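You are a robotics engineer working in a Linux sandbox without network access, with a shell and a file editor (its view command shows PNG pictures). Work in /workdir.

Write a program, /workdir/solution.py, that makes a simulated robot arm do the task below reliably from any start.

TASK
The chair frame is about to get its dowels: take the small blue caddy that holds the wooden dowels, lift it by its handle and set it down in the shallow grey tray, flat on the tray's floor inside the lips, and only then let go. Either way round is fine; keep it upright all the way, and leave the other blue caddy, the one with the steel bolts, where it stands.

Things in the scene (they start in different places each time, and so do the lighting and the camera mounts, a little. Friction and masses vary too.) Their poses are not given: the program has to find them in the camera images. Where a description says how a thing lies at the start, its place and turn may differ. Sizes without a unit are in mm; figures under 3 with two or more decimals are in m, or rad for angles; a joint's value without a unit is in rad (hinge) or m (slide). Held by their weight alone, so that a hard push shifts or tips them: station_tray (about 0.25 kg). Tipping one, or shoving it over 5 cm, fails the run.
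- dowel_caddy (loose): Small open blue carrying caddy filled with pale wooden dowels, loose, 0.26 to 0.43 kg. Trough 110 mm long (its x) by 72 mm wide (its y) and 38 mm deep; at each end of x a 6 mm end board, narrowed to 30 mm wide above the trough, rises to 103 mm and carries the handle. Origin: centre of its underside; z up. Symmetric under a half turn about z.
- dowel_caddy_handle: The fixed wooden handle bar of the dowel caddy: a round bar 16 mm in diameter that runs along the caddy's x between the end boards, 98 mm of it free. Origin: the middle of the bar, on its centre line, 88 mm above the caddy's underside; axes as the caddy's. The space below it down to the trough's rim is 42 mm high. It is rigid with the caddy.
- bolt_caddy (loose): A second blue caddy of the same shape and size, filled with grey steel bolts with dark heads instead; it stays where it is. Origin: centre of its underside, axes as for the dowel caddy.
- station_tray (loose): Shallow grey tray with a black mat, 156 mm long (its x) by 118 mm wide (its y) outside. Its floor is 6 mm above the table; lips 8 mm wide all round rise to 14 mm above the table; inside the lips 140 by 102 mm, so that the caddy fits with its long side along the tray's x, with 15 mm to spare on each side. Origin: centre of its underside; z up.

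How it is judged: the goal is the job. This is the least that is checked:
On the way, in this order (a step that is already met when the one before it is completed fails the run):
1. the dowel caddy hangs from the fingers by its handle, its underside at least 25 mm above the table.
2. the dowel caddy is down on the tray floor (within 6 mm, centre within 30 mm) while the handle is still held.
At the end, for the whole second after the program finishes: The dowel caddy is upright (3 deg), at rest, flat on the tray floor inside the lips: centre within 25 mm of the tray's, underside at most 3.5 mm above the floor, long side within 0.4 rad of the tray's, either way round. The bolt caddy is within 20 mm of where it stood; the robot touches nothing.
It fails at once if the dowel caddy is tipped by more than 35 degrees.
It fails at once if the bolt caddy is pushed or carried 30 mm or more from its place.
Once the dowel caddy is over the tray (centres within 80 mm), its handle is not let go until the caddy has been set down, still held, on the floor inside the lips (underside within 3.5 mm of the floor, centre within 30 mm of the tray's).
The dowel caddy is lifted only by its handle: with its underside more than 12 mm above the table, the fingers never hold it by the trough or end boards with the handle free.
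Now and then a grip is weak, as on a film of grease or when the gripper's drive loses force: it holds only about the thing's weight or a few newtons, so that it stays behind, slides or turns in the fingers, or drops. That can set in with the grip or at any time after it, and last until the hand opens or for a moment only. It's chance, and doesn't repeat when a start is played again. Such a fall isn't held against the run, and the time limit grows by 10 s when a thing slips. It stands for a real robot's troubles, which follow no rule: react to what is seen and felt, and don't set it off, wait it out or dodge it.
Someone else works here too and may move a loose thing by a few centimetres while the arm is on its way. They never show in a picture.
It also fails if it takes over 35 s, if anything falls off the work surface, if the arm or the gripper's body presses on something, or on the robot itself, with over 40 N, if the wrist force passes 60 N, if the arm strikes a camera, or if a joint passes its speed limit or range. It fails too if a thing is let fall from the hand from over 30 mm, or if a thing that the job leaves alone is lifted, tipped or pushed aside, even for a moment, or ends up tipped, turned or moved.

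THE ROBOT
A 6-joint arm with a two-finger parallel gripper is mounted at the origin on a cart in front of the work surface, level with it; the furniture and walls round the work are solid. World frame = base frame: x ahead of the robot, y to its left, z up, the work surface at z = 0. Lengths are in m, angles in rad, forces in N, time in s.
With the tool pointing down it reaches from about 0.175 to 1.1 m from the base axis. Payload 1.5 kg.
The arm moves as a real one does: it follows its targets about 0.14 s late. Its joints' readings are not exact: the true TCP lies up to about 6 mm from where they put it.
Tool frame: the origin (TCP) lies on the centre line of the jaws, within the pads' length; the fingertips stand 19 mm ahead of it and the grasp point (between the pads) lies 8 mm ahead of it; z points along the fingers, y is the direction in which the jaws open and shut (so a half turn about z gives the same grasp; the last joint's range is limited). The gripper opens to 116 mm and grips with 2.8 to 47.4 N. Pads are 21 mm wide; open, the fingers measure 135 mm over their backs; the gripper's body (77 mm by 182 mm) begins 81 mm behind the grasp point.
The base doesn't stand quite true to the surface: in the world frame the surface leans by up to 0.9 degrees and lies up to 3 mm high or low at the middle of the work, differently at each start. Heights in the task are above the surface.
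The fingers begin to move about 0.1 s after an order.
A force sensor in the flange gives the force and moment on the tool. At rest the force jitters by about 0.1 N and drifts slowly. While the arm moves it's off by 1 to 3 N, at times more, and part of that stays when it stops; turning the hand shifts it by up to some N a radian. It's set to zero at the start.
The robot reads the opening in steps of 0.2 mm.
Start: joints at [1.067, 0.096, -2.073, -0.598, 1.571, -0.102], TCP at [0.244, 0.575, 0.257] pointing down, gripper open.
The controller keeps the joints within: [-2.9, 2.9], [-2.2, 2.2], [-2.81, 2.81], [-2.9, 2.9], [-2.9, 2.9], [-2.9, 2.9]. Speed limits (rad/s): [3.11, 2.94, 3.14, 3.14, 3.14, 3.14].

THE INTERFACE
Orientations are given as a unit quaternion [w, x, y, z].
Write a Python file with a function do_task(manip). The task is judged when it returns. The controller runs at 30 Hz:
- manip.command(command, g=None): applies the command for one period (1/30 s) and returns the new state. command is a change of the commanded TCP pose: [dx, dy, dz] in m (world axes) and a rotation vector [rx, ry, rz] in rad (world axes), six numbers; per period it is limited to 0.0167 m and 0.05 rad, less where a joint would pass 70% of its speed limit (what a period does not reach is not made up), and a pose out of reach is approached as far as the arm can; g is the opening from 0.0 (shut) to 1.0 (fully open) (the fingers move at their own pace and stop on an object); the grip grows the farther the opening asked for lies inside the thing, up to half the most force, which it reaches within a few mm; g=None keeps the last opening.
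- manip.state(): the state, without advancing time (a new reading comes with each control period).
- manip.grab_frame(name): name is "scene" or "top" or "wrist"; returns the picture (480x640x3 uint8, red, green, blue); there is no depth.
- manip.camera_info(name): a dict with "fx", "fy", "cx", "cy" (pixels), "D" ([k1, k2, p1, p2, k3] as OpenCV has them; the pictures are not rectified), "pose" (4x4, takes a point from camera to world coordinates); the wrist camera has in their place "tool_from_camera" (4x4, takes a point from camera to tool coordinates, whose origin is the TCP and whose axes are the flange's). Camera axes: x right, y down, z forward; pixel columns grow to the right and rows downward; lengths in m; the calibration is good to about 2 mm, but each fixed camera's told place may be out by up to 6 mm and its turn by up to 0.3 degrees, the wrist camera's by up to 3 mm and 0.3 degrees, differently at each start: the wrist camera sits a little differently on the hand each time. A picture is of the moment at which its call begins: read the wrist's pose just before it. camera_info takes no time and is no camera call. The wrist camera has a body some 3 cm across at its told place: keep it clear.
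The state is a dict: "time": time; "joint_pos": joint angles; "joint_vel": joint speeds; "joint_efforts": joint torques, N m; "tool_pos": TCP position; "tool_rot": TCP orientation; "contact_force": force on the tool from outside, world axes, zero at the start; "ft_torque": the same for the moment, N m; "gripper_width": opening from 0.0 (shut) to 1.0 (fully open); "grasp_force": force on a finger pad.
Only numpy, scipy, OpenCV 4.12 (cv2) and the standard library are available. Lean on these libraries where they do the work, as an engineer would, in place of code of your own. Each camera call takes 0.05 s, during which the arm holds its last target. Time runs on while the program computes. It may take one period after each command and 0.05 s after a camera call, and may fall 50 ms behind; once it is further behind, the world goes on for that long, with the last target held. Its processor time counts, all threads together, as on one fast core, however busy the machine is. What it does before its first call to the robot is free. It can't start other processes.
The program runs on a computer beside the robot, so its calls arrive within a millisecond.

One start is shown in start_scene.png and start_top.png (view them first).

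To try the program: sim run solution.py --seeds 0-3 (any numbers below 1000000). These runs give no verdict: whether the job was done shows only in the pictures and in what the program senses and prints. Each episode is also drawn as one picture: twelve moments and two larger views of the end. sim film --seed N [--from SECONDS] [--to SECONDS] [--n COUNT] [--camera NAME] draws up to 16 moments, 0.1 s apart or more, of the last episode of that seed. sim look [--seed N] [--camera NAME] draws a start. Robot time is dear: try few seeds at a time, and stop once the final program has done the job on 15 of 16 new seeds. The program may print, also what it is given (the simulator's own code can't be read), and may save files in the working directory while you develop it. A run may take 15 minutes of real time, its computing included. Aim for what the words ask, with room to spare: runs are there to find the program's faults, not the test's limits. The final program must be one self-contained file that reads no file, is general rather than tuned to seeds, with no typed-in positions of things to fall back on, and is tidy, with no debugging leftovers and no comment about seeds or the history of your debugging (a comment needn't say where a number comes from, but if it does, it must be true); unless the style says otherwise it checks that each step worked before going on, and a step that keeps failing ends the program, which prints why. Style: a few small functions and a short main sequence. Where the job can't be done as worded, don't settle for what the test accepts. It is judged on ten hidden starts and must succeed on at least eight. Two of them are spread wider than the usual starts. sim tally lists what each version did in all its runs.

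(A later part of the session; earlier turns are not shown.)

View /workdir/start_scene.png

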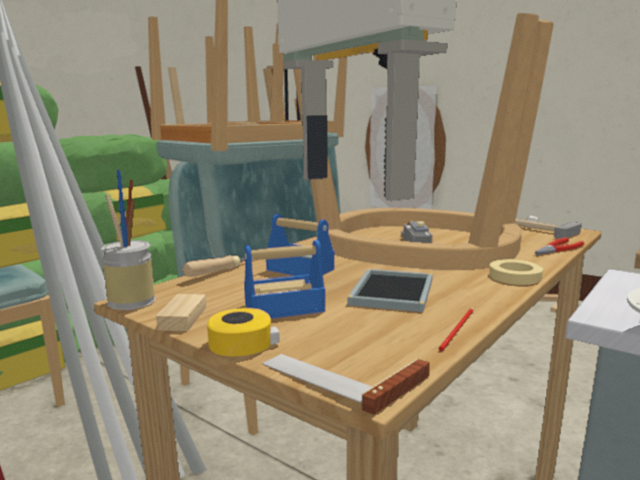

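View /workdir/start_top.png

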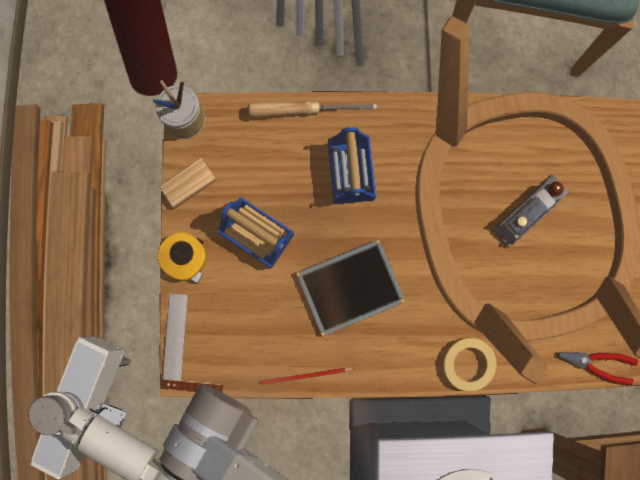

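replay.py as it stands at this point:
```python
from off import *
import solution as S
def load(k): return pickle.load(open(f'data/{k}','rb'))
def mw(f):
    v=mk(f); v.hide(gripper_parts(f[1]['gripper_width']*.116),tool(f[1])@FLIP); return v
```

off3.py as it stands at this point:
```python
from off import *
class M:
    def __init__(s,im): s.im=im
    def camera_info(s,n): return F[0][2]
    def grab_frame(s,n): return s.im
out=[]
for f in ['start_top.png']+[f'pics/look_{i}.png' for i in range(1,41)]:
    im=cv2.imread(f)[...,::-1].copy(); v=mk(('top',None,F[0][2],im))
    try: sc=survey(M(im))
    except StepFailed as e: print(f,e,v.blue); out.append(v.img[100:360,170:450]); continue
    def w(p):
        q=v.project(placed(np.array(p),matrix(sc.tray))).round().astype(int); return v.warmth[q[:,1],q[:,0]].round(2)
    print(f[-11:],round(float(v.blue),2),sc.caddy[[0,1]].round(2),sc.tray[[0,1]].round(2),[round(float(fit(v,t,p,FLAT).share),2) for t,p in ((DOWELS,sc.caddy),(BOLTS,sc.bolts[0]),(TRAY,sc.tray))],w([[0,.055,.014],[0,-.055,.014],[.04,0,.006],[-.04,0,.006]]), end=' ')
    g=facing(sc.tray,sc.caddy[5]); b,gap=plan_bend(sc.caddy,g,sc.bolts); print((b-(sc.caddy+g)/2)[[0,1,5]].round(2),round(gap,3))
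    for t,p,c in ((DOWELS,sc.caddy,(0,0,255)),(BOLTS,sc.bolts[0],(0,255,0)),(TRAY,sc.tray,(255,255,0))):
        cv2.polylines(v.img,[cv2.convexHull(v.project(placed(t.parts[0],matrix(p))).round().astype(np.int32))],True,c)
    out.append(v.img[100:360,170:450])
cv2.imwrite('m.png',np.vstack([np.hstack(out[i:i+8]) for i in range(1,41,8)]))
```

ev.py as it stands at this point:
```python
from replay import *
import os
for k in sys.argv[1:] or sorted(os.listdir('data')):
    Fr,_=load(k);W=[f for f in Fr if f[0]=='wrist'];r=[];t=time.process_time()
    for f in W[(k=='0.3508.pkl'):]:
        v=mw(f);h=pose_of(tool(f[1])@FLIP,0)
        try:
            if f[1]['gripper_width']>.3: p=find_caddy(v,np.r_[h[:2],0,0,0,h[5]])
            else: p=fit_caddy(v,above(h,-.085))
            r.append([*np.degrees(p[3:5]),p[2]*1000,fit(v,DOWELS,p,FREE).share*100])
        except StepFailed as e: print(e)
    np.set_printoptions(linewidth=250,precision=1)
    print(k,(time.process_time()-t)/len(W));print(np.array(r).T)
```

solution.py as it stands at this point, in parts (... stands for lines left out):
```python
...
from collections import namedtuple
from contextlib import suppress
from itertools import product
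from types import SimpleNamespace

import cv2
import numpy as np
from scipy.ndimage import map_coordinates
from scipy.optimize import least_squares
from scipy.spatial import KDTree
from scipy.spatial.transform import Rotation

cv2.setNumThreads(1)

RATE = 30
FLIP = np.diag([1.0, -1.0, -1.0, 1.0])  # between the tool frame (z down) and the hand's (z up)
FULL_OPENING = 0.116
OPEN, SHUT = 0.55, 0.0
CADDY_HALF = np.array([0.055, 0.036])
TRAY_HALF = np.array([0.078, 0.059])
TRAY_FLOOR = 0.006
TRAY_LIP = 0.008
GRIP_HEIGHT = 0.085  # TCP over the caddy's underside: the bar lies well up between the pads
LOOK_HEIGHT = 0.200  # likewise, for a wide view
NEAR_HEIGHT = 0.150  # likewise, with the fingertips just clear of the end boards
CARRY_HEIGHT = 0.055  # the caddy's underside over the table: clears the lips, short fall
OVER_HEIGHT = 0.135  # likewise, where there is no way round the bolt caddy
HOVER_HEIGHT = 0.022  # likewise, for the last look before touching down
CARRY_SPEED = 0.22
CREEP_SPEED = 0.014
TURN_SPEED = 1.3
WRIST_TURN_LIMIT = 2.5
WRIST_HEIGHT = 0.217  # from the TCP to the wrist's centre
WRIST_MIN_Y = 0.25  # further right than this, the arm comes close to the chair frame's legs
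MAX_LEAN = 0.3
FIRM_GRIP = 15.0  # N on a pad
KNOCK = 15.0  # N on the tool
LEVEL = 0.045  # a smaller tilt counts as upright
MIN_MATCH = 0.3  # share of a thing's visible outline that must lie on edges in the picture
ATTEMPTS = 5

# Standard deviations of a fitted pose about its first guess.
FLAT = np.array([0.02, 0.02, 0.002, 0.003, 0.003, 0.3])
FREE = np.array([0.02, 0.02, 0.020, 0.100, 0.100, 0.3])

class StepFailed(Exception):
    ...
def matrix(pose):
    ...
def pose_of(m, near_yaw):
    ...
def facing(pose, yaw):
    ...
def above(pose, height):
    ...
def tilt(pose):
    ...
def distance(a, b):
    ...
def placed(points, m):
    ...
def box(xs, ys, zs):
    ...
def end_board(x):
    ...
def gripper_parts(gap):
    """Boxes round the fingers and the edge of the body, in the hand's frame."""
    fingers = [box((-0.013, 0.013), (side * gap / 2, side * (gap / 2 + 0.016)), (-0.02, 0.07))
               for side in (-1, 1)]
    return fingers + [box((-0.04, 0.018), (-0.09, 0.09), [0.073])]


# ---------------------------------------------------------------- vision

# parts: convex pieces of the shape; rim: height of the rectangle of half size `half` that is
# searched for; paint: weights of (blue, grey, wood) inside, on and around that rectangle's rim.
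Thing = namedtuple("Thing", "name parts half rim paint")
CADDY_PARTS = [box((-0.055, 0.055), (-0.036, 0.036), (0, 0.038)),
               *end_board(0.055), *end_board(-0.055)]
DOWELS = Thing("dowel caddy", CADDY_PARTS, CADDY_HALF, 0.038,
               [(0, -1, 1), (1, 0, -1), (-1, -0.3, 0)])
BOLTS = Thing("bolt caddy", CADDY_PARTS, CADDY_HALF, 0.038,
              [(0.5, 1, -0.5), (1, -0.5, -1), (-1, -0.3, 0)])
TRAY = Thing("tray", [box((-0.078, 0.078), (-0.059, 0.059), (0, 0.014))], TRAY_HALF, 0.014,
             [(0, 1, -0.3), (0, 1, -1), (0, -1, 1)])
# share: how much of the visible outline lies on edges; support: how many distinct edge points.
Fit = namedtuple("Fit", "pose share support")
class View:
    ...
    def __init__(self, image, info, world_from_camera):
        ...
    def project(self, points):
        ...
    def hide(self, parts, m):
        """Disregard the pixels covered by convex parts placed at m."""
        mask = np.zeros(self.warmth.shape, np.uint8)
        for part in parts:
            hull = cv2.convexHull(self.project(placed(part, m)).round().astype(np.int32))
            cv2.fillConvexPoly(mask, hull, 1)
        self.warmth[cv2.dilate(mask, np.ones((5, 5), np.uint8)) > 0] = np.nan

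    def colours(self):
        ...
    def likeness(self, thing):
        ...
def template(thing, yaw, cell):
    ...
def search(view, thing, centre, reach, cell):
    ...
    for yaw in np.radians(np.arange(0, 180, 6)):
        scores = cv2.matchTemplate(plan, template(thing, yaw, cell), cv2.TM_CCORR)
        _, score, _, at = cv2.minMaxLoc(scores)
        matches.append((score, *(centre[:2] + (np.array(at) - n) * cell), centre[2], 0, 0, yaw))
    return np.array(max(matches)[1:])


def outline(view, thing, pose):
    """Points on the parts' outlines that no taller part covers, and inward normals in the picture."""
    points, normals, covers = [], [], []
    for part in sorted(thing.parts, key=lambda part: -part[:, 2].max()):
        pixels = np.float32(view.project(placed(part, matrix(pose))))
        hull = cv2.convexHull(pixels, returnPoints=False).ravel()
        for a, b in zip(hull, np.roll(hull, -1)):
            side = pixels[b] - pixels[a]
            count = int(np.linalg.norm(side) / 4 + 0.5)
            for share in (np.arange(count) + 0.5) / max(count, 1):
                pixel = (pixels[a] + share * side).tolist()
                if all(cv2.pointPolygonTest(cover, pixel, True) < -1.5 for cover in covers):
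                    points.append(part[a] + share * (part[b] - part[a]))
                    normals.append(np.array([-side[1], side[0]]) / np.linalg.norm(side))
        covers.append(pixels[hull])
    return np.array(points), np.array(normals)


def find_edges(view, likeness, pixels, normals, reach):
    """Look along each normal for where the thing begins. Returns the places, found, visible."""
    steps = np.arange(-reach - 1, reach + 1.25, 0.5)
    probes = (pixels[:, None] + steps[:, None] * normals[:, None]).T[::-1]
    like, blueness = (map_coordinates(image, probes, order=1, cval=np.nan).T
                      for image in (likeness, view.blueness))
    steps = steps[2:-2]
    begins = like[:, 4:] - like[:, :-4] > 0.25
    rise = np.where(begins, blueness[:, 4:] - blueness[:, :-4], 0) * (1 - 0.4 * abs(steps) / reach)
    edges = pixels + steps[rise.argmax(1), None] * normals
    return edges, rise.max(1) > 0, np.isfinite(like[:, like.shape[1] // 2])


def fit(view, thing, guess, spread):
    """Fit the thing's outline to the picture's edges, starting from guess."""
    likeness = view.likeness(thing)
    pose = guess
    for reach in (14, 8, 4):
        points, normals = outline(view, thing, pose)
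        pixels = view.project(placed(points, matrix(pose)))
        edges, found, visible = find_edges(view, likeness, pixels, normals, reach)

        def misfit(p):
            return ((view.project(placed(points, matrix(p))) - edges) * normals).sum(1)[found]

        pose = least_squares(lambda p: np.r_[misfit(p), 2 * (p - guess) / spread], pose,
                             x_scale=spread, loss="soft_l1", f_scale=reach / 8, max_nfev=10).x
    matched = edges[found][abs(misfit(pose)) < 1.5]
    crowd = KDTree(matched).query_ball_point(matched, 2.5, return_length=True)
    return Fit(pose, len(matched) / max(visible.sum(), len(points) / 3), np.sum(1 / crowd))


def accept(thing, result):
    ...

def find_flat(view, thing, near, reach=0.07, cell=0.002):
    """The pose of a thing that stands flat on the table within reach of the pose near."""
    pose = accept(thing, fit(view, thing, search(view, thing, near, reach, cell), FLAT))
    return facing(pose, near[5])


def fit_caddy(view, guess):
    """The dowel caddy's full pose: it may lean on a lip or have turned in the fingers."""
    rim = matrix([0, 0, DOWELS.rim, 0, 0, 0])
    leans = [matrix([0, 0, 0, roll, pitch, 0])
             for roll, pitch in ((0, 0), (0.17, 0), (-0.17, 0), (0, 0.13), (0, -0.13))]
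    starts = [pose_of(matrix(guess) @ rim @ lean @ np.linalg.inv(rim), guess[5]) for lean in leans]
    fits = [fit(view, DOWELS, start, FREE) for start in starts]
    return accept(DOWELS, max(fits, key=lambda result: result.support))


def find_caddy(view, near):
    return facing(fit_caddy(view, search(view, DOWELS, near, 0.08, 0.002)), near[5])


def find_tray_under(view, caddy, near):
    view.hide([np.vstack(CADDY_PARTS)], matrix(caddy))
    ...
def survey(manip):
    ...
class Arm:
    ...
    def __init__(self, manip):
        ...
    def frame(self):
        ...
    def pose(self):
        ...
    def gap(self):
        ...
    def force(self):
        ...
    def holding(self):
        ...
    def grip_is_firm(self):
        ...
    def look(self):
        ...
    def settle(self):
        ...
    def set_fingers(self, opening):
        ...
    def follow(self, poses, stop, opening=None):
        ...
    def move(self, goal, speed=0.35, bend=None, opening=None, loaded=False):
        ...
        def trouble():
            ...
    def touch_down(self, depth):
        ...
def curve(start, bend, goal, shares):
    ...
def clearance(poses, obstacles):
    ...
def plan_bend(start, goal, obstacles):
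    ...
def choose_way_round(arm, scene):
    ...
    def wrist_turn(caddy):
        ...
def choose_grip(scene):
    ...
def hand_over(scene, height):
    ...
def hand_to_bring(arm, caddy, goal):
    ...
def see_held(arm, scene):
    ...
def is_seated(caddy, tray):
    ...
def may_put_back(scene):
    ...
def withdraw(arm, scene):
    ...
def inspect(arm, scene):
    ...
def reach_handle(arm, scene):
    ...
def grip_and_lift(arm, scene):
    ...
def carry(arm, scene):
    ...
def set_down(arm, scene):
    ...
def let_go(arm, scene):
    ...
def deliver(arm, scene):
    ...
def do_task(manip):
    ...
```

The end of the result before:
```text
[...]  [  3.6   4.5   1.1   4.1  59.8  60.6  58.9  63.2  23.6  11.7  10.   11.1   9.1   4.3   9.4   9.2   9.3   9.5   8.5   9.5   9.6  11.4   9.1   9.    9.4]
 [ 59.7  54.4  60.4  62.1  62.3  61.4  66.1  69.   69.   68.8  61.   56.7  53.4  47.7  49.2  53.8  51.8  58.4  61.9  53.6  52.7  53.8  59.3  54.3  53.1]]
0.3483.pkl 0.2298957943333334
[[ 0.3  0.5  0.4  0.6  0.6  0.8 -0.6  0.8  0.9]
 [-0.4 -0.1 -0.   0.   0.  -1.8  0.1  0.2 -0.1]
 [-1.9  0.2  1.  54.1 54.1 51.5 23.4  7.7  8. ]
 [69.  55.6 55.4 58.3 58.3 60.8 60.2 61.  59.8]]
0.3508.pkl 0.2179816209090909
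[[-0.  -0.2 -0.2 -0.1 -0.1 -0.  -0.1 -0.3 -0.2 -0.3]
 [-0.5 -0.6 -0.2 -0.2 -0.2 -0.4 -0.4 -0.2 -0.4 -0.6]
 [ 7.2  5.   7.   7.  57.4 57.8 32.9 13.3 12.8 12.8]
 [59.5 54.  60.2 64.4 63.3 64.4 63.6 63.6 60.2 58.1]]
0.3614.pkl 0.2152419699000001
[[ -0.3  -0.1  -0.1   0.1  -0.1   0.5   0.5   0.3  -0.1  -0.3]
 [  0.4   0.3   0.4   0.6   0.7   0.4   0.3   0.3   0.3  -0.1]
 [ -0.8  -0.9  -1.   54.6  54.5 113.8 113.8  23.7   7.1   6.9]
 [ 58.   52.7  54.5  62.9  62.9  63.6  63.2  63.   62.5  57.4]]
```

```bash
cd /workdir; cat > bad.py <<'E'
from replay import *
out=[]
for k,i in eval(sys.argv[1]):
    Fr,_=load(f'0.{k}.pkl');f=[f for f in Fr if f[0]=='wrist'][i]
    v=mw(f);h=pose_of(tool(f[1])@FLIP,0)
    g=search(v,DOWELS,np.r_[h[:2],0,0,0,h[5]],.08,.002) if f[1]['gripper_width']>.3 else above(h,-.085)
    p=fit_caddy(v,g);print(k,i,g,p,fit(v,DOWELS,p,FREE)[1:]); print('    ',*fit(v,DOWELS,g,FREE))
    draw(v,DOWELS,p,2);out.append(v.img[130:880,420:920])
out+=[out[0]]*8
cv2.imwrite('m.png',np.vstack([np.hstack(out[:4]),np.hstack(out[4:8])]))
E
python3 bad.py "[(3346,0),(3346,1),(3346,2),(3429,2),(3429,6),(3429,7),(3429,13),(3483,5)]"
```

View /workdir/m.png

```text
3346 0 [0.5257 0.3333 0.     0.     0.     2.0944] [ 0.526   0.335   0.0048 -0.0376  0.0508  2.1527] (np.float64(0.4573643410852713), np.float64(116.0))
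     [ 0.5183  0.3441  0.015   0.0106 -0.1175  2.1407] 0.36013986013986016 103.0
3346 1 [0.5264 0.3332 0.     0.     0.     2.0944] [ 0.5258  0.3334  0.0028 -0.0108  0.056   2.1533] (np.float64(0.4423676012461059), np.float64(140.0))
     [ 0.5219  0.3376  0.0054  0.0177 -0.0396  2.1443] 0.37537537537537535 123.0
3346 2 [0.5251 0.3337 0.     0.     0.     2.0944] [ 0.5243  0.3361  0.0029 -0.0163  0.003   2.147 ] (np.float64(0.3567708333333333), np.float64(137.0))
     [ 0.5218  0.3383  0.0042  0.0071 -0.0515  2.1415] 0.3385012919896641 131.0
3429 2 [0.6199 0.1931 0.     0.     0.     0.3142] [ 0.6209  0.1942  0.0011  0.0191 -0.0404  0.2831] (np.float64(0.6038647342995169), np.float64(111.33333333333333))
     [ 0.6209  0.1942  0.0011  0.0191 -0.0404  0.2831] 0.5980861244019139 114.0
3429 6 [ 0.4241  0.1821  0.057   0.      0.     -1.1235] [ 0.4263  0.1842  0.0589  0.0927  0.0091 -1.178 ] (np.float64(0.6612903225806451), np.float64(113.0))
     [ 0.4263  0.1842  0.0634  0.0002  0.0062 -1.1741] 0.6612903225806451 116.0
3429 7 [ 0.4321  0.1765  0.0559  0.      0.     -1.1345] [ 0.4332  0.1813  0.0632 -0.0062  0.0373 -1.1975] (np.float64(0.6898395721925134), np.float64(128.0))
     [ 0.4341  0.1787  0.062  -0.0014  0.0088 -1.1876] 0.6720430107526881 116.66666666666666
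3429 13 [0.442  0.1705 0.     0.     0.     1.9897] [ 0.4462  0.1618  0.0043 -0.0152  0.1853  2.0108] (np.float64(0.47738693467336685), np.float64(95.0))
     [0.4419 0.1625 0.0035 0.1026 0.16   1.9994] 0.47715736040609136 94.0
3483 5 [ 0.4238  0.3143  0.0551  0.      0.     -0.5844] [ 0.4265  0.3129  0.0515  0.0135 -0.032  -0.5874] (np.float64(0.608), np.float64(149.0))
     [ 0.4265  0.3129  0.0515  0.0135 -0.032  -0.5874] 0.6055776892430279 149.0
```

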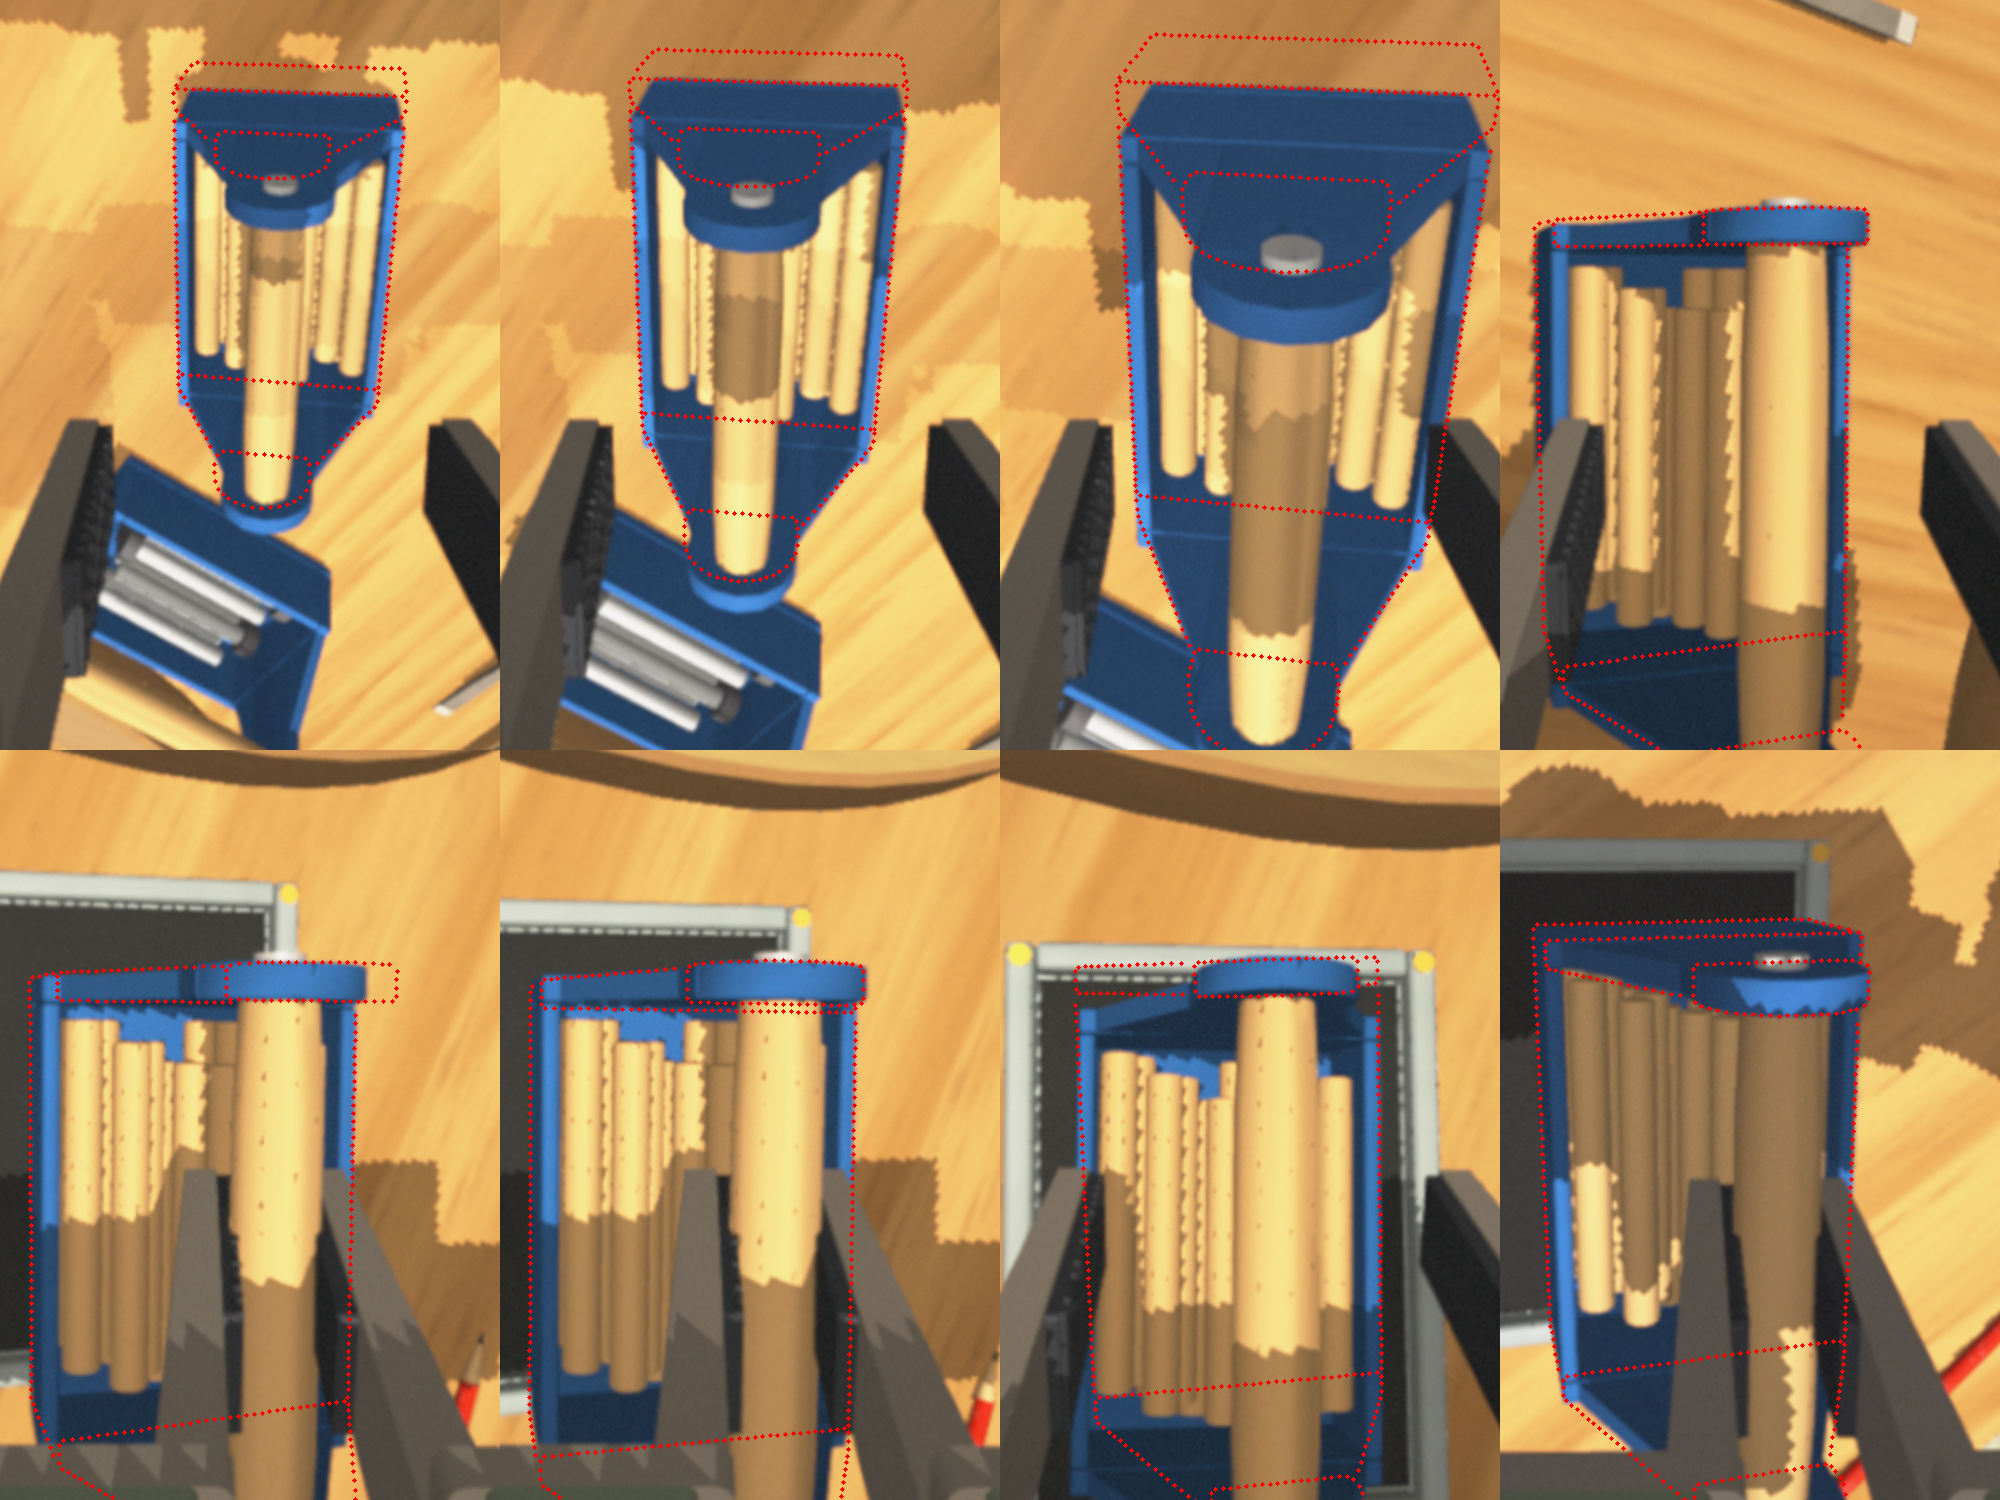

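```bash
cd /workdir; cp solution.py s_v1.py; python3 - <<'E'
s=open('solution.py').read()
def rep(a,b):
    global s
    assert a in s,a
    s=s.replace(a,b)
a=s.index('def outline');b=s.index('def find_edges')
s=s[:a]+'''def outline(view, thing, pose):
    """Points on the thing's silhouette, and their inward normals in the picture."""
    m = matrix(pose)
    shapes = [view.hull(part, m) for part in thing.parts]
    points, normals = [], []
    for corners, pixels in shapes:
        # The end boards' round tops also stand out against the contents of the trough.
        first = 1 if corners[:, 2].min() > thing.rim else 0
        others = [other for _, other in shapes[first:] if other is not pixels]
        for a, b in zip(range(-1, len(pixels)), range(len(pixels))):
            side = pixels[b] - pixels[a]
            length = np.linalg.norm(side)
            count = int(length / 4 + 0.5)
            for share in (np.arange(count) + 0.5) / max(count, 1):
                normal = np.array([-side[1], side[0]]) / length
                beside = (pixels[a] + share * side - normal).tolist()
                if all(cv2.pointPolygonTest(other, beside, False) < 0 for other in others):
                    points.append(corners[a] + share * (corners[b] - corners[a]))
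                    normals.append(normal)
    return np.array(points), np.array(normals)


'''+s[b:]
rep('''    def hide(''','''    def hull(self, part, m):
        """The corners that bound a convex part placed at m in the picture, and their pixels."""
        pixels = np.float32(self.project(placed(part, m)))
        order = cv2.convexHull(pixels, returnPoints=False).ravel()
        return part[order], pixels[order]

    def hide(''')
rep('''            hull = cv2.convexHull(self.project(placed(part, m)).round().astype(np.int32))
            cv2.fillConvexPoly(mask, hull, 1)
''','''            cv2.fillConvexPoly(mask, np.int32(self.hull(part, m)[1].round()), 1)
''')
rep("def fit(view, thing, guess, spread):","def fit(view, thing, guess, spread, reaches=(14, 8, 4)):")
rep("for reach in (14, 8, 4)","for reach in reaches")
a=s.index('def fit_caddy');b=s.index('def find_caddy')
s=s[:a]+'''def overlap(view, blue, m):
    """Score a caddy at m: blue pixels that it covers, less the others where it must be blue."""
    covered, solid = np.zeros((2, *blue.shape), np.uint8)
    trough, opening, *boards = (np.int32(view.hull(part, m)[1] * 8)
                                for part in (CADDY_PARTS[0], CADDY_OPENING, *CADDY_PARTS[1:]))
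    for pixels in (trough, *boards):
        cv2.fillConvexPoly(covered, pixels, 1, shift=4)
        cv2.fillConvexPoly(solid, pixels, 1, shift=4)
        if pixels is trough:
            cv2.fillConvexPoly(solid, opening, 0, shift=4)
    return np.nan_to_num(0) + (blue[0][covered > 0].sum() - blue[1][solid > 0].sum())


def fit_caddy(view, guess):
    """The dowel caddy's full pose: it may lean on a lip or have turned in the fingers."""
    likeness = view.likeness(DOWELS)[::2, ::2]
    blue, other = np.float32(likeness > 0.5), np.float32(likeness <= 0.5)
    rim = matrix([0, 0, DOWELS.rim, 0, 0, 0])
    start, back = matrix(guess) @ rim, np.linalg.inv(rim)

    def cost(change):
        covered, solid = draw_caddy(view, start @ matrix(change) @ back)
        return np.vdot(other, solid) - np.vdot(blue, covered)

    simplex = np.vstack([np.zeros(6), np.diag([0.008, 0.005, 0.01, 0.12, 0.12, 0.06])])
    change = np.zeros(6)
    for size in SIZES:
        change = minimize(cost, change, method="Nelder-Mead",
                          options={"initial_simplex": change + size * simplex, "maxfev": NF}).x
    rough = pose_of(start @ matrix(change) @ back, guess[5])
    return accept(DOWELS, fit(view, DOWELS, rough, FREE, REACH))


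'''+s[b:]
a=s.index('def overlap');b=s.index('def fit_caddy')
s=s[:a]+'''def draw_caddy(view, m):
    """Half-size masks of all that a caddy at m covers, and of where it must be blue."""
    covered, solid = np.zeros((2, *view.warmth[::2, ::2].shape), np.float32)
    trough, opening, *boards = (np.int32(view.hull(part, m)[1] * 8)
                                for part in (CADDY_PARTS[0], CADDY_OPENING, *CADDY_PARTS[1:]))
    for mask, pixels, value in [(covered, trough, 1), (solid, trough, 1), (solid, opening, 0),
                                *product((covered, solid), boards, [1])]:
        cv2.fillConvexPoly(mask, pixels, value, shift=4)
    return covered, solid


'''+s[b:]
rep('DOWELS = Thing','CADDY_OPENING = box((-0.049, 0.049), (-0.032, 0.032), [0.038])\nSIZES=(1,-0.5);NF=130;REACH=(6,3)\nDOWELS = Thing')
rep("import least_squares","import least_squares, minimize")
open('solution.py','w').write(s)
E
python3 ev.py
cat > stress.py <<'E'
from replay import *
import os
V=[]
for k in sorted(os.listdir('data')):
    Fr,_=load(k);W=[f for f in Fr if f[0]=='wrist'][(k=='0.3508.pkl'):][:14]
    for i,f in enumerate(W):
        v=mw(f);h=pose_of(tool(f[1])@FLIP,0)
        p=find_caddy(v,np.r_[h[:2],0,0,0,h[5]]) if f[1]['gripper_width']>.3 else fit_caddy(v,above(h,-.08))
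        if tilt(p)<.04: V.append((k,i,v,p))
def run():
    rng=np.random.default_rng(0);bad=[];t=time.process_time();n=0
    for k,i,v,p in V:
        for j in range(3):
            d=rng.uniform(-1,1,6)*[.009,.004,.012,.22,.13,.06]; rim=matrix([0,0,.038,0,0,0])
            g=pose_of(matrix(p)@rim@matrix(d)@np.linalg.inv(rim),p[5]);n+=1
            try: e=fit_caddy(v,g)-p
            except StepFailed: e=np.ones(6)
            if tilt(e)>.03 or abs(e[:3]).max()>.004: bad.append((k[2:6],i,round(float(tilt(e)),2)))
    print(S.SIZES,S.NF,S.REACH,len(bad),n,round((time.process_time()-t)/n,3),bad[:12])
for S.SIZES,S.NF,S.REACH in eval(sys.argv[1]): run()
E
OMP_NUM_THREADS=1 python3 stress.py "[((1,-.5),130,(6,3)),((1,-1,.5),130,(6,3)),((1,-1,.5),130,(10,5,3)),((1,-1,1,-.5),90,(8,4))]"
```

```text
0.3346.pkl 0.1490381289
[[  0.7   0.   -3.1   0.9   0.8   3.6   0.5   1.    0.2   0.2]
 [  7.8   2.3   8.4   8.5   8.4   8.3   8.4   8.5   1.7   0.2]
 [ -1.6   0.6   4.8  58.6  58.5  57.5  57.   27.   10.5   9.3]
 [ 75.4  80.   52.1  61.9  60.3  53.6  56.9  58.  101.1  88. ]]
0.3429.pkl 0.16690307396
[[  0.2   0.3   1.9   0.6   0.5   0.7   0.   -1.7  -0.1   1.1   0.9   0.2   0.7   0.9   0.8   0.5   0.6   0.5   0.3   0.8   0.6   0.6   0.2   0.6   0.6]
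 [ -0.9  -0.5  -0.1  -0.2  -0.2  -0.2   1.1   1.2   1.4   0.3   0.2   0.5   0.2   1.6   0.9   0.4   0.6  -0.1   0.4   0.3   0.6   0.1   0.6   0.4   0.6]
 [  2.9   4.3   3.1   4.1  57.4  59.9  63.1  64.   23.    6.3   9.4   8.5   9.2  11.4  10.    9.1   9.2   8.7   8.4   9.2   9.2   9.3   8.7   9.2   9.2]
 [ 96.5  88.6  98.4 100.   99.2 100.  100.  100.   98.4 100.   98.5  97.2  94.   97.5  71.9  88.7  91.6  92.1  97.1  92.7  93.   91.9  97.2  91.4  91.5]]
0.3483.pkl 0.1437434044444444
[[ 0.4  0.5 -5.  -3.7 -0.2  0.9 -0.6  0.8  0.9]
 [-0.1  0.1  1.   4.   4.   3.5  0.5  0.9  0.1]
 [-2.3 -0.8  3.5 59.2 56.3 53.5 23.6  8.1  7.1]
 [93.1 85.  86.6 80.6 80.6 75.1 96.2 96.8 88.4]]
0.3508.pkl 0.14000600354545464
[[-0.  -0.1 -0.1 -4.5 -0.3  0.1 -0.  -7.3 -4.3 -0.3]
 [-0.3 -0.3 -0.2  5.8  5.8 -0.   0.   5.8  5.7 -0.5]
 [ 5.2  4.7  6.7  8.7 59.3 57.9 33.1 15.1 12.8 12.2]
 [89.3 86.2 98.  65.9 78.8 99.4 99.4 81.  76.9 90.1]]
0.3614.pkl 0.13134805800000002
[[ -0.1  -0.1   4.8   0.3   0.4   0.3  -4.7  -1.8  -0.1  -0.1]
 [  0.6   0.6   5.9   0.7   0.8   0.5   5.6   1.8   0.5   0.2]
 [ -2.8  -1.8   4.   54.5  54.6 113.6 114.9  23.7   7.1   5.9]
 [ 90.   88.1  71.4  97.6  97.6  98.2  61.3  98.8  98.8  89.8]]
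(1, -0.5) 130 (6, 3) 36 96 0.064 [('3346', 9, 0.06), ('3346', 9, 0.13), ('3346', 9, 0.13), ('3429', 2, 0.04), ('3429', 3, 0.03), ('3429', 4, 0.03), ('3429', 4, 0.04), ('3429', 5, 0.03), ('3429', 5, 0.03), ('3429', 8, 0.02), ('3429', 9, 0.0), ('3483', 1, 0.05)]
(1, -1, 0.5) 130 (6, 3) 33 96 0.087 [('3346', 9, 0.13), ('3346', 9, 0.14), ('3346', 9, 0.13), ('3429', 4, 0.03), ('3429', 4, 0.05), ('3429', 5, 0.01), ('3429', 7, 0.03), ('3429', 7, 0.03), ('3429', 8, 0.02), ('3429', 9, 0.02), ('3483', 1, 0.05), ('3483', 1, 0.05)]
(1, -1, 0.5) 130 (10, 5, 3) 22 96 0.098 [('3429', 4, 0.03), ('3483', 1, 0.05), ('3508', 2, 0.28), ('3508', 2, 0.14), ('3508', 4, 0.1), ('3508', 4, 0.09), ('3508', 4, 0.11), ('3508', 5, 0.14), ('3508', 5, 0.13), ('3508', 6, 0.17), ('3508', 6, 0.29), ('3508', 6, 0.11)]
(1, -1, 1, -0.5) 90 (8, 4) 38 96 0.083 [('3346', 9, 0.05), ('3346', 9, 0.04), ('3346', 9, 0.03), ('3429', 3, 0.04), ('3429', 4, 0.03), ('3429', 4, 0.04), ('3429', 4, 0.04), ('3429', 6, 0.01), ('3429', 6, 0.01), ('3429', 7, 0.04), ('3429', 8, 0.0), ('3429', 8, 0.0)]
```

```bash
cd /workdir; cat > stress.py <<'E'
from replay import *
import os
from scipy.optimize import minimize
rim=matrix([0,0,.038,0,0,0]);back=np.linalg.inv(rim)
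def nudge(g,d): return pose_of(matrix(g)@rim@matrix(d)@back,g[5])
def A(v,g,starts,reach=(14,8,4),key=lambda r:r.support):
    return max((fit(v,DOWELS,nudge(g,d),FREE,reach) for d in starts),key=key)
Z=[0]*6
S5=[Z,[0,0,0,.17,0,0],[0,0,0,-.17,0,0],[0,0,0,0,.13,0],[0,0,0,0,-.13,0]]
S7=S5+[[.008,0,0,0,0,0],[-.008,0,0,0,0,0]]
HANDLE=np.array([(x,.008*np.cos(a),.088+.008*np.sin(a)) for x in(-.049,.049) for a in np.arange(8)*np.pi/4])
def region(v,w=.5):
    l=v.likeness(DOWELS)[::2,::2];b,o=np.float32(l>.5),np.float32(l<=.5)
    G=[np.zeros_like(b),w*b,b-o,.5*(o-b)]
    def score(m):
        lab=np.zeros(b.shape,np.uint8)
        P=CADDY_PARTS
        for part,val in ((P[0],2),(CADDY_OPENING,1),(P[3],2),(P[4],2),(HANDLE,3),(P[1],2),(P[2],2)):
            cv2.fillConvexPoly(lab,np.int32(v.hull(part,m)[1]*8),val,shift=4)
        return sum(G[k][lab==k].sum() for k in (1,2,3))
    return score
def B(v,g,sizes=(1,-.5),nf=130,reach=(8,4,3)):
    sc=region(v);st=matrix(g)@rim;c=np.zeros(6);sx=np.vstack([np.zeros(6),np.diag([0.008, 0.005, 0.01, 0.12, 0.12, 0.06])])
    for z in sizes: c=minimize(lambda c:-sc(st@matrix(c)@back),c,method="Nelder-Mead",options={"initial_simplex":c+z*sx,"maxfev":nf}).x
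    return fit(v,DOWELS,nudge(g,c),FREE,reach)
V=[]
for k in sorted(os.listdir('data')):
    Fr,_=load(k);W=[f for f in Fr if f[0]=='wrist'][(k=='0.3508.pkl'):][:14]
    for i,f in enumerate(W):
        v=mw(f);h=pose_of(tool(f[1])@FLIP,0)
        g=facing(search(v,DOWELS,np.r_[h[:2],0,0,0,h[5]],.08,.002),h[5]) if f[1]['gripper_width']>.3 else above(h,-.08)
        p=max((fit(v,DOWELS,g+[d*np.cos(h[5]),d*np.sin(h[5]),0,0,0,0],np.array([.02,.02,.02,.003,.003,.3])) for d in(-.008,0,.008)),key=lambda r:r.support)
        V.append((k,i,v,p.pose,g))
def run(name,F):
    rng=np.random.default_rng(0);bad=[];b0=[];t=time.process_time();n=0;ok=[]
    for k,i,v,p,g0 in V:
        for j in range(3):
            g=nudge(p,rng.uniform(-1,1,6)*[.009,.004,.012,.22,.13,.06]) if j else g0;n+=1
            r=F(v,g);e=r.pose-p
            if tilt(e)>.035 or abs(e[:3]).max()>.005: (bad if j else b0).append((k[2:6],i,round(float(tilt(e)),2),round(float(r.share),2)))
            else: ok.append(r.share)
    print(name,'plain',len(b0),'perturbed',len(bad),n,round((time.process_time()-t)/n,3),'ok share',np.percentile(ok,[0,5,50]),b0,bad[:8])
for name in sys.argv[1:]: run(name,eval('lambda v,g:'+name))
E
export OMP_NUM_THREADS=1; (python3 stress.py "A(v,g,S5)" "A(v,g,S7)" & python3 stress.py "A(v,g,S7,(22,12,6,3))" "A(v,g,[Z],(30,20,12,6,3))" & python3 stress.py "B(v,g)" "B(v,g,reach=(14,8,4))" & python3 stress.py "B(v,g,(1,-1,.5))"; wait)
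```

```text
B(v,g,(1,-1,.5)) plain 0 perturbed 2 159 0.129 ok share [0.8    0.857  0.9805] [] [('3483', 2, 0.08, 0.77), ('3614', 6, 0.14, 0.82)]
B(v,g) plain 0 perturbed 4 159 0.094 ok share [0.8    0.8565 0.9804] [] [('3483', 2, 0.08, 0.74), ('3508', 3, 0.12, 0.82), ('3614', 4, 0.1, 0.8), ('3614', 6, 0.14, 0.82)]
B(v,g,reach=(14,8,4)) plain 0 perturbed 4 159 0.093 ok share [0.8    0.8572 0.9789] [] [('3483', 2, 0.08, 0.74), ('3508', 3, 0.13, 0.83), ('3614', 4, 0.15, 0.81), ('3614', 6, 0.15, 0.8)]
A(v,g,S7,(22,12,6,3)) plain 0 perturbed 2 159 0.248 ok share [0.8    0.8605 0.9792] [] [('3346', 7, 0.17, 0.66), ('3508', 5, 0.17, 0.85)]
A(v,g,[Z],(30,20,12,6,3)) plain 1 perturbed 19 159 0.043 ok share [0.8    0.86   0.9763] [('3614', 6, 0.14, 0.86)] [('3346', 2, 0.19, 0.55), ('3346', 3, 0.19, 0.65), ('3346', 4, 0.18, 0.64), ('3346', 5, 0.17, 0.63), ('3346', 7, 0.18, 0.67), ('3346', 7, 0.16, 0.63), ('3346', 8, 0.17, 0.68), ('3483', 3, 0.05, 0.87)]
A(v,g,S5) plain 0 perturbed 13 159 0.131 ok share [0.6406 0.8397 0.972 ] [] [('3346', 7, 0.18, 0.6), ('3429', 3, 0.22, 0.63), ('3429', 3, 0.05, 0.66), ('3483', 1, 0.06, 0.82), ('3483', 2, 0.06, 0.87), ('3483', 3, 0.43, 0.82), ('3483', 7, 0.05, 0.83), ('3508', 1, 0.09, 0.79)]
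A(v,g,S7) plain 0 perturbed 11 159 0.193 ok share [0.736  0.8366 0.9714] [] [('3346', 7, 0.18, 0.6), ('3429', 3, 0.22, 0.63), ('3429', 3, 0.05, 0.66), ('3483', 2, 0.06, 0.87), ('3483', 3, 0.43, 0.82), ('3483', 7, 0.05, 0.83), ('3508', 1, 0.09, 0.79), ('3508', 5, 0.17, 0.83)]
```

```bash
cd /workdir; python3 - <<'E'
s=open('solution.py').read()
def rep(a,b):
    global s
    assert a in s,a
    s=s.replace(a,b)
a=s.index('def draw_caddy');b=s.index('def find_caddy')
s=s[:a]+'''def caddy_blueness(view, m):
    """At half size, how blue (1) or not (-1) a caddy at m would look; -0.25 beside it."""
    trough, *boards = CADDY_PARTS
    layers = [(trough, 1), (CADDY_OPENING, 0.25), (boards[2], 1), (boards[3], 1),
              (CADDY_HANDLE, -1), (boards[0], 1), (boards[1], 1)]
    picture = np.zeros(view.warmth[::2, ::2].shape, np.float32)
    for part, value in layers:
        cv2.fillConvexPoly(picture, np.int32(view.hull(part, m)[1] * 8), value, shift=4)
    return picture


def fit_caddy(view, guess):
    """The dowel caddy's full pose: it may lean on a lip or have turned in the fingers."""
    likeness = view.likeness(DOWELS)[::2, ::2]
    seen = np.uint8(likeness > 0.5) + 2 * np.uint8(likeness <= 0.5)
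    rim = matrix([0, 0, DOWELS.rim, 0, 0, 0])
    start, back = matrix(guess) @ rim, np.linalg.inv(rim)

    def cost(change):
        return -AGREEMENT[draw_caddy(view, start @ matrix(change) @ back), seen].sum()

    simplex = np.vstack([np.zeros(6), np.diag([0.008, 0.005, 0.01, 0.12, 0.12, 0.06])])
    change = np.zeros(6)
    for size in (1, -1, 0.5):
        change = minimize(cost, change, method="Nelder-Mead",
                          options={"initial_simplex": change + size * simplex, "maxfev": 130}).x
    rough = pose_of(start @ matrix(change) @ back, guess[5])
    fits = [fit(view, DOWELS, pose, FREE) for pose in (guess, rough)]
    return accept(DOWELS, max(fits, key=lambda result: result.support))


'''+s[b:]
a=s.index('def caddy_blueness');b=s.index('def fit_caddy')
s=s[:a]+'''def draw_caddy(view, m):
    """A half-size picture of a caddy at m: 0 beside it, 1 contents, 2 blue wood, 3 handle."""
    picture = np.zeros(view.warmth[::2, ::2].shape, np.uint8)
    for parts, label in (([TROUGH], 2), ([OPENING], 1), (FAR_BOARD, 2), ([HANDLE], 3),
                         (NEAR_BOARD, 2)):
        for part in parts:
            cv2.fillConvexPoly(picture, np.int32(view.hull(part, m)[1] * 8), label, shift=4)
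    return picture


'''.replace("blue wood","blue walls")+s[b:]
rep('''        return -AGREEMENT[draw_caddy(view, start @ matrix(change) @ back), seen].sum()
''','''        drawn = draw_caddy(view, start @ matrix(change) @ back)
        return -cv2.sumElems(cv2.LUT(3 * drawn + seen, agreement))[0]
''')
rep('''    rim = matrix([0, 0, DOWELS.rim''','''    # For each label that is drawn, the score where the picture is hidden, blue, not blue.
    agreement = np.resize(np.float32([0, 0, 0, 0, 0.5, 0, 0, 1, -1, 0, -0.5, 0.5]), 256)
    rim = matrix([0, 0, DOWELS.rim''')
a=s.index('CADDY_PARTS = [');b=s.index('DOWELS = Thing')
s=s[:a]+'''TROUGH = box((-0.055, 0.055), (-0.036, 0.036), (0, 0.038))
OPENING = box((-0.049, 0.049), (-0.032, 0.032), [0.038])
HANDLE = np.array([(x, 0.008 * np.cos(a), 0.088 + 0.008 * np.sin(a))
                   for x in (-0.049, 0.049) for a in np.arange(8) * np.pi / 4])
NEAR_BOARD, FAR_BOARD = end_board(0.055), end_board(-0.055)  # as the wrist camera sees them
CADDY_PARTS = [TROUGH, *NEAR_BOARD, *FAR_BOARD]
'''+s[b:]
rep("def fit(view, thing, guess, spread, reaches=(14, 8, 4)):","def fit(view, thing, guess, spread):")
rep("for reach in reaches","for reach in (14, 8, 4)")
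rep("return facing(fit_caddy(view, search(view, DOWELS, near, 0.08, 0.002)), near[5])","return fit_caddy(view, facing(search(view, DOWELS, near, 0.08, 0.002), near[5]))")
rep("MIN_MATCH = 0.3","MIN_MATCH = 0.5")
open('solution.py','w').write(s)
E
export OMP_NUM_THREADS=1; sed -i 's/CADDY_OPENING/OPENING/' stress.py; (python3 stress.py "fit(v,DOWELS,fit_caddy(v,g),FREE)" > o1 & python3 ev.py >o2 & python3 off3.py | cut -c1-75 >o3; wait); cat o1 o2 o3
```

```text
fit(v,DOWELS,fit_caddy(v,g),FREE) plain 0 perturbed 1 159 0.151 ok share [0.8    0.8555 0.9763] [] [('3614', 6, 0.15, 0.61)]
0.3346.pkl 0.210028638
[[  0.3   0.2   0.1   0.3   0.3   0.2   0.1   0.2   0.2   0.3]
 [ -0.2  -0.2  -0.3  -0.   -0.   -0.1  -0.1   0.1   0.2  -0.1]
 [ -0.6  -0.2   1.2  56.7  56.6  55.4  55.3  25.6  10.2   8.7]
 [ 83.   80.   86.  100.  100.  100.  100.  100.  100.5  86.9]]
0.3429.pkl 0.23498214511999996
[[  0.3   0.3   0.7   0.6   0.6   0.6   0.   -0.1   0.2   0.7   0.9   0.3   0.6   0.9   0.7   0.5   0.5   0.5   0.4   0.7   0.7   0.6   0.2   0.6   0.6]
 [ -0.8  -0.5  -0.1  -0.2  -0.   -0.    1.2   1.3   1.5   0.6   0.3   0.6   0.1   1.7   0.9   0.4   0.6  -0.1   0.5   0.3   0.5   0.1   0.5   0.3   0.5]
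 [  3.5   4.5   4.    4.2  59.9  59.7  63.2  62.1  22.7  11.1   9.5   8.6   9.3  12.   10.1   9.2   9.3   8.8   8.4   9.3   9.3   9.2   8.7   9.3   9.3]
 [ 96.5  87.9  98.4 100.   99.2  99.2 100.   99.2  98.4 100.   95.5  97.2  93.4  96.7  72.   90.4  91.6  92.7  97.1  92.7  90.8  91.3  97.2  92.1  91.5]]
0.3483.pkl 0.20687307222222234
[[ 0.4  0.6  0.8  0.8  0.8  0.9 -0.5  1.1  1.1]
 [-0.  -0.   0.   0.1  0.1 -1.8  0.1  0.1 -0. ]
 [-1.8 -0.2 -0.3 53.8 53.8 51.4 23.1  7.1  7.2]
 [92.6 85.  94.3 98.1 98.1 95.6 95.6 96.8 88.4]]
0.3508.pkl 0.19446467081818175
[[-0.  -0.1 -0.1 -0.   0.   0.   0.  -0.2 -0.2 -0.5]
 [-0.4 -0.3 -0.2 -0.2 -0.1 -0.4 -0.3 -0.2 -0.3 -0.5]
 [ 5.8  4.7  6.8  7.1 57.3 57.9 32.9 13.2 12.9 12. ]
 [89.2 86.7 98.  99.4 96.  99.4 99.4 99.4 98.  90.6]]
0.3614.pkl 0.199067301
[[ -0.1  -0.1  -0.1   0.4   0.4   0.5   0.6   0.4  -0.1  -0.2]
 [  0.5   0.5   0.5   0.7   0.6   0.4   0.4   0.4   0.3   0.1]
 [ -2.3  -1.6  -0.8  54.8  54.7 113.7 113.8  23.6   7.1   5.9]
 [ 90.   87.1  94.   97.6  97.6  98.2  98.2  98.8  98.8  89.8]]
art_top.png -0.27 [0.53 0.39] [0.44 0.22] [1.0, 0.94, 0.9] [ 0.01 -0.01  0.
/look_1.png -0.39 [0.66 0.32] [0.45 0.31] [1.0, 1.0, 0.9] [-0.01 -0.01  0.0
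/look_2.png -0.37 [0.54 0.32] [0.39 0.21] [0.91, 0.99, 0.9] [-0.03 -0.03  0
/look_3.png -0.43 [0.58 0.37] [0.44 0.2 ] [0.98, 0.9, 0.9] [-0.02 -0.01 -0.
/look_4.png -0.45 [0.6  0.37] [0.44 0.36] [0.98, 0.99, 0.9] [-0.03 -0.04  0
/look_5.png -0.44 [0.5 0.2] [0.38 0.36] [0.98, 0.91, 0.9] [-0.01 -0.01  0.0
/look_6.png -0.22 [0.63 0.22] [0.42 0.25] [0.66, 0.77, 0.9] [-0.03 -0.04  0
/look_7.png -0.42 [0.64 0.37] [0.47 0.33] [0.98, 1.0, 0.9] [-0.03 -0.03  0.
/look_8.png -0.39 [0.57 0.21] [0.43 0.31] [0.97, 0.91, 0.9] [0.02 0.02 0.04
/look_9.png -0.42 [0.58 0.23] [0.42 0.19] [0.91, 0.94, 0.9] [-0.04 -0.03  0
look_10.png -0.36 [0.58 0.34] [0.4  0.27] [0.89, 0.83, 0.9] [0.02 0.01 0.09
look_11.png -0.39 [0.63 0.19] [0.4  0.24] [1.0, 1.0, 0.9] [-0.05 -0.05 -0.0
look_12.png -0.41 [0.61 0.3 ] [0.39 0.28] [0.95, 0.88, 0.91] [-0.01 -0.03 -
look_13.png -0.29 [0.59 0.34] [0.41 0.29] [0.91, 0.97, 0.9] [-0.03 -0.02  0
look_14.png -0.43 [0.55 0.27] [0.39 0.34] [0.98, 0.98, 0.9] [-0.02 -0.02  0
look_15.png -0.25 [0.61 0.28] [0.39 0.2 ] [0.9, 0.81, 0.9] [-0.02 -0.03  0.
look_16.png -0.43 [0.62 0.33] [0.4 0.3] [0.95, 0.89, 0.9] [-0.02 -0.02 -0. 
look_17.png -0.2 [0.64 0.21] [0.46 0.19] [0.82, 0.8, 0.9] [0.02 0.01 0.12 0
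look_18.png -0.38 [0.59 0.21] [0.39 0.31] [0.97, 0.9, 0.9] [-0.02 -0.01  0.
look_19.png -0.34 [0.62 0.19] [0.38 0.34] [0.9, 0.79, 0.9] [0.   0.   0.1  
look_20.png -0.39 [0.54 0.25] [0.39 0.37] [0.96, 0.95, 0.9] [-0.04 -0.02  0
look_21.png -0.28 [0.6  0.27] [0.39 0.21] [0.82, 0.8, 0.9] [-0.01 -0.03  0.
look_22.png -0.42 [0.65 0.27] [0.4  0.29] [0.99, 0.96, 0.9] [-0.02 -0.02  0
look_23.png -0.37 [0.53 0.43] [0.45 0.26] [0.97, 0.93, 0.9] [-0.01 -0.01  0
look_24.png -0.41 [0.53 0.31] [0.42 0.22] [0.99, 0.98, 0.9] [-0.02 -0.03  0
look_25.png -0.2 [0.65 0.36] [0.4 0.3] [0.94, 0.8, 0.9] [ 0.01 -0.01  0.12 
look_26.png -0.33 [0.62 0.21] [0.44 0.31] [0.98, 0.94, 0.9] [-0.04 -0.04  0
look_27.png -0.4 [0.63 0.38] [0.48 0.32] [0.99, 0.95, 0.9] [-0.01 -0.02 -0.
look_28.png -0.41 [0.54 0.39] [0.38 0.24] [0.98, 1.0, 0.9] [-0.05 -0.06 -0.
look_29.png -0.41 [0.47 0.36] [0.4 0.2] [0.97, 0.98, 0.9] [ 0.01 -0.    0.0
look_30.png -0.31 [0.66 0.19] [0.48 0.26] [0.96, 0.91, 0.9] [-0.04 -0.04  0
look_31.png -0.4 [0.58 0.31] [0.42 0.23] [0.97, 0.94, 0.9] [-0.01 -0.01  0.
look_32.png -0.43 [0.55 0.23] [0.4  0.37] [0.96, 0.94, 0.9] [-0.04 -0.06 -0
look_33.png -0.44 [0.57 0.32] [0.4  0.29] [0.96, 0.99, 0.9] [-0.05 -0.06 -0
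look_34.png -0.2 [0.61 0.22] [0.47 0.34] [0.76, 0.82, 0.9] [-0.    0.    0.
look_35.png -0.2 [0.62 0.22] [0.43 0.33] [0.74, 0.75, 0.9] [-0.01 -0.02  0.
look_36.png -0.27 [0.52 0.33] [0.39 0.18] [0.98, 0.79, 0.9] [-0.   -0.01  0
look_37.png -0.41 [0.55 0.34] [0.42 0.22] [1.0, 0.9, 0.9] [-0.01 -0.01  0. 
look_38.png -0.3 [0.64 0.18] [0.4  0.23] [0.87, 0.95, 0.9] [-0.04 -0.04  0.
look_39.png -0.44 [0.57 0.18] [0.42 0.25] [0.97, 0.97, 0.9] [-0.03 -0.03  0
look_40.png -0.32 [0.55 0.24] [0.4  0.23] [0.99, 0.78, 0.9] [-0.05 -0.05  0
```

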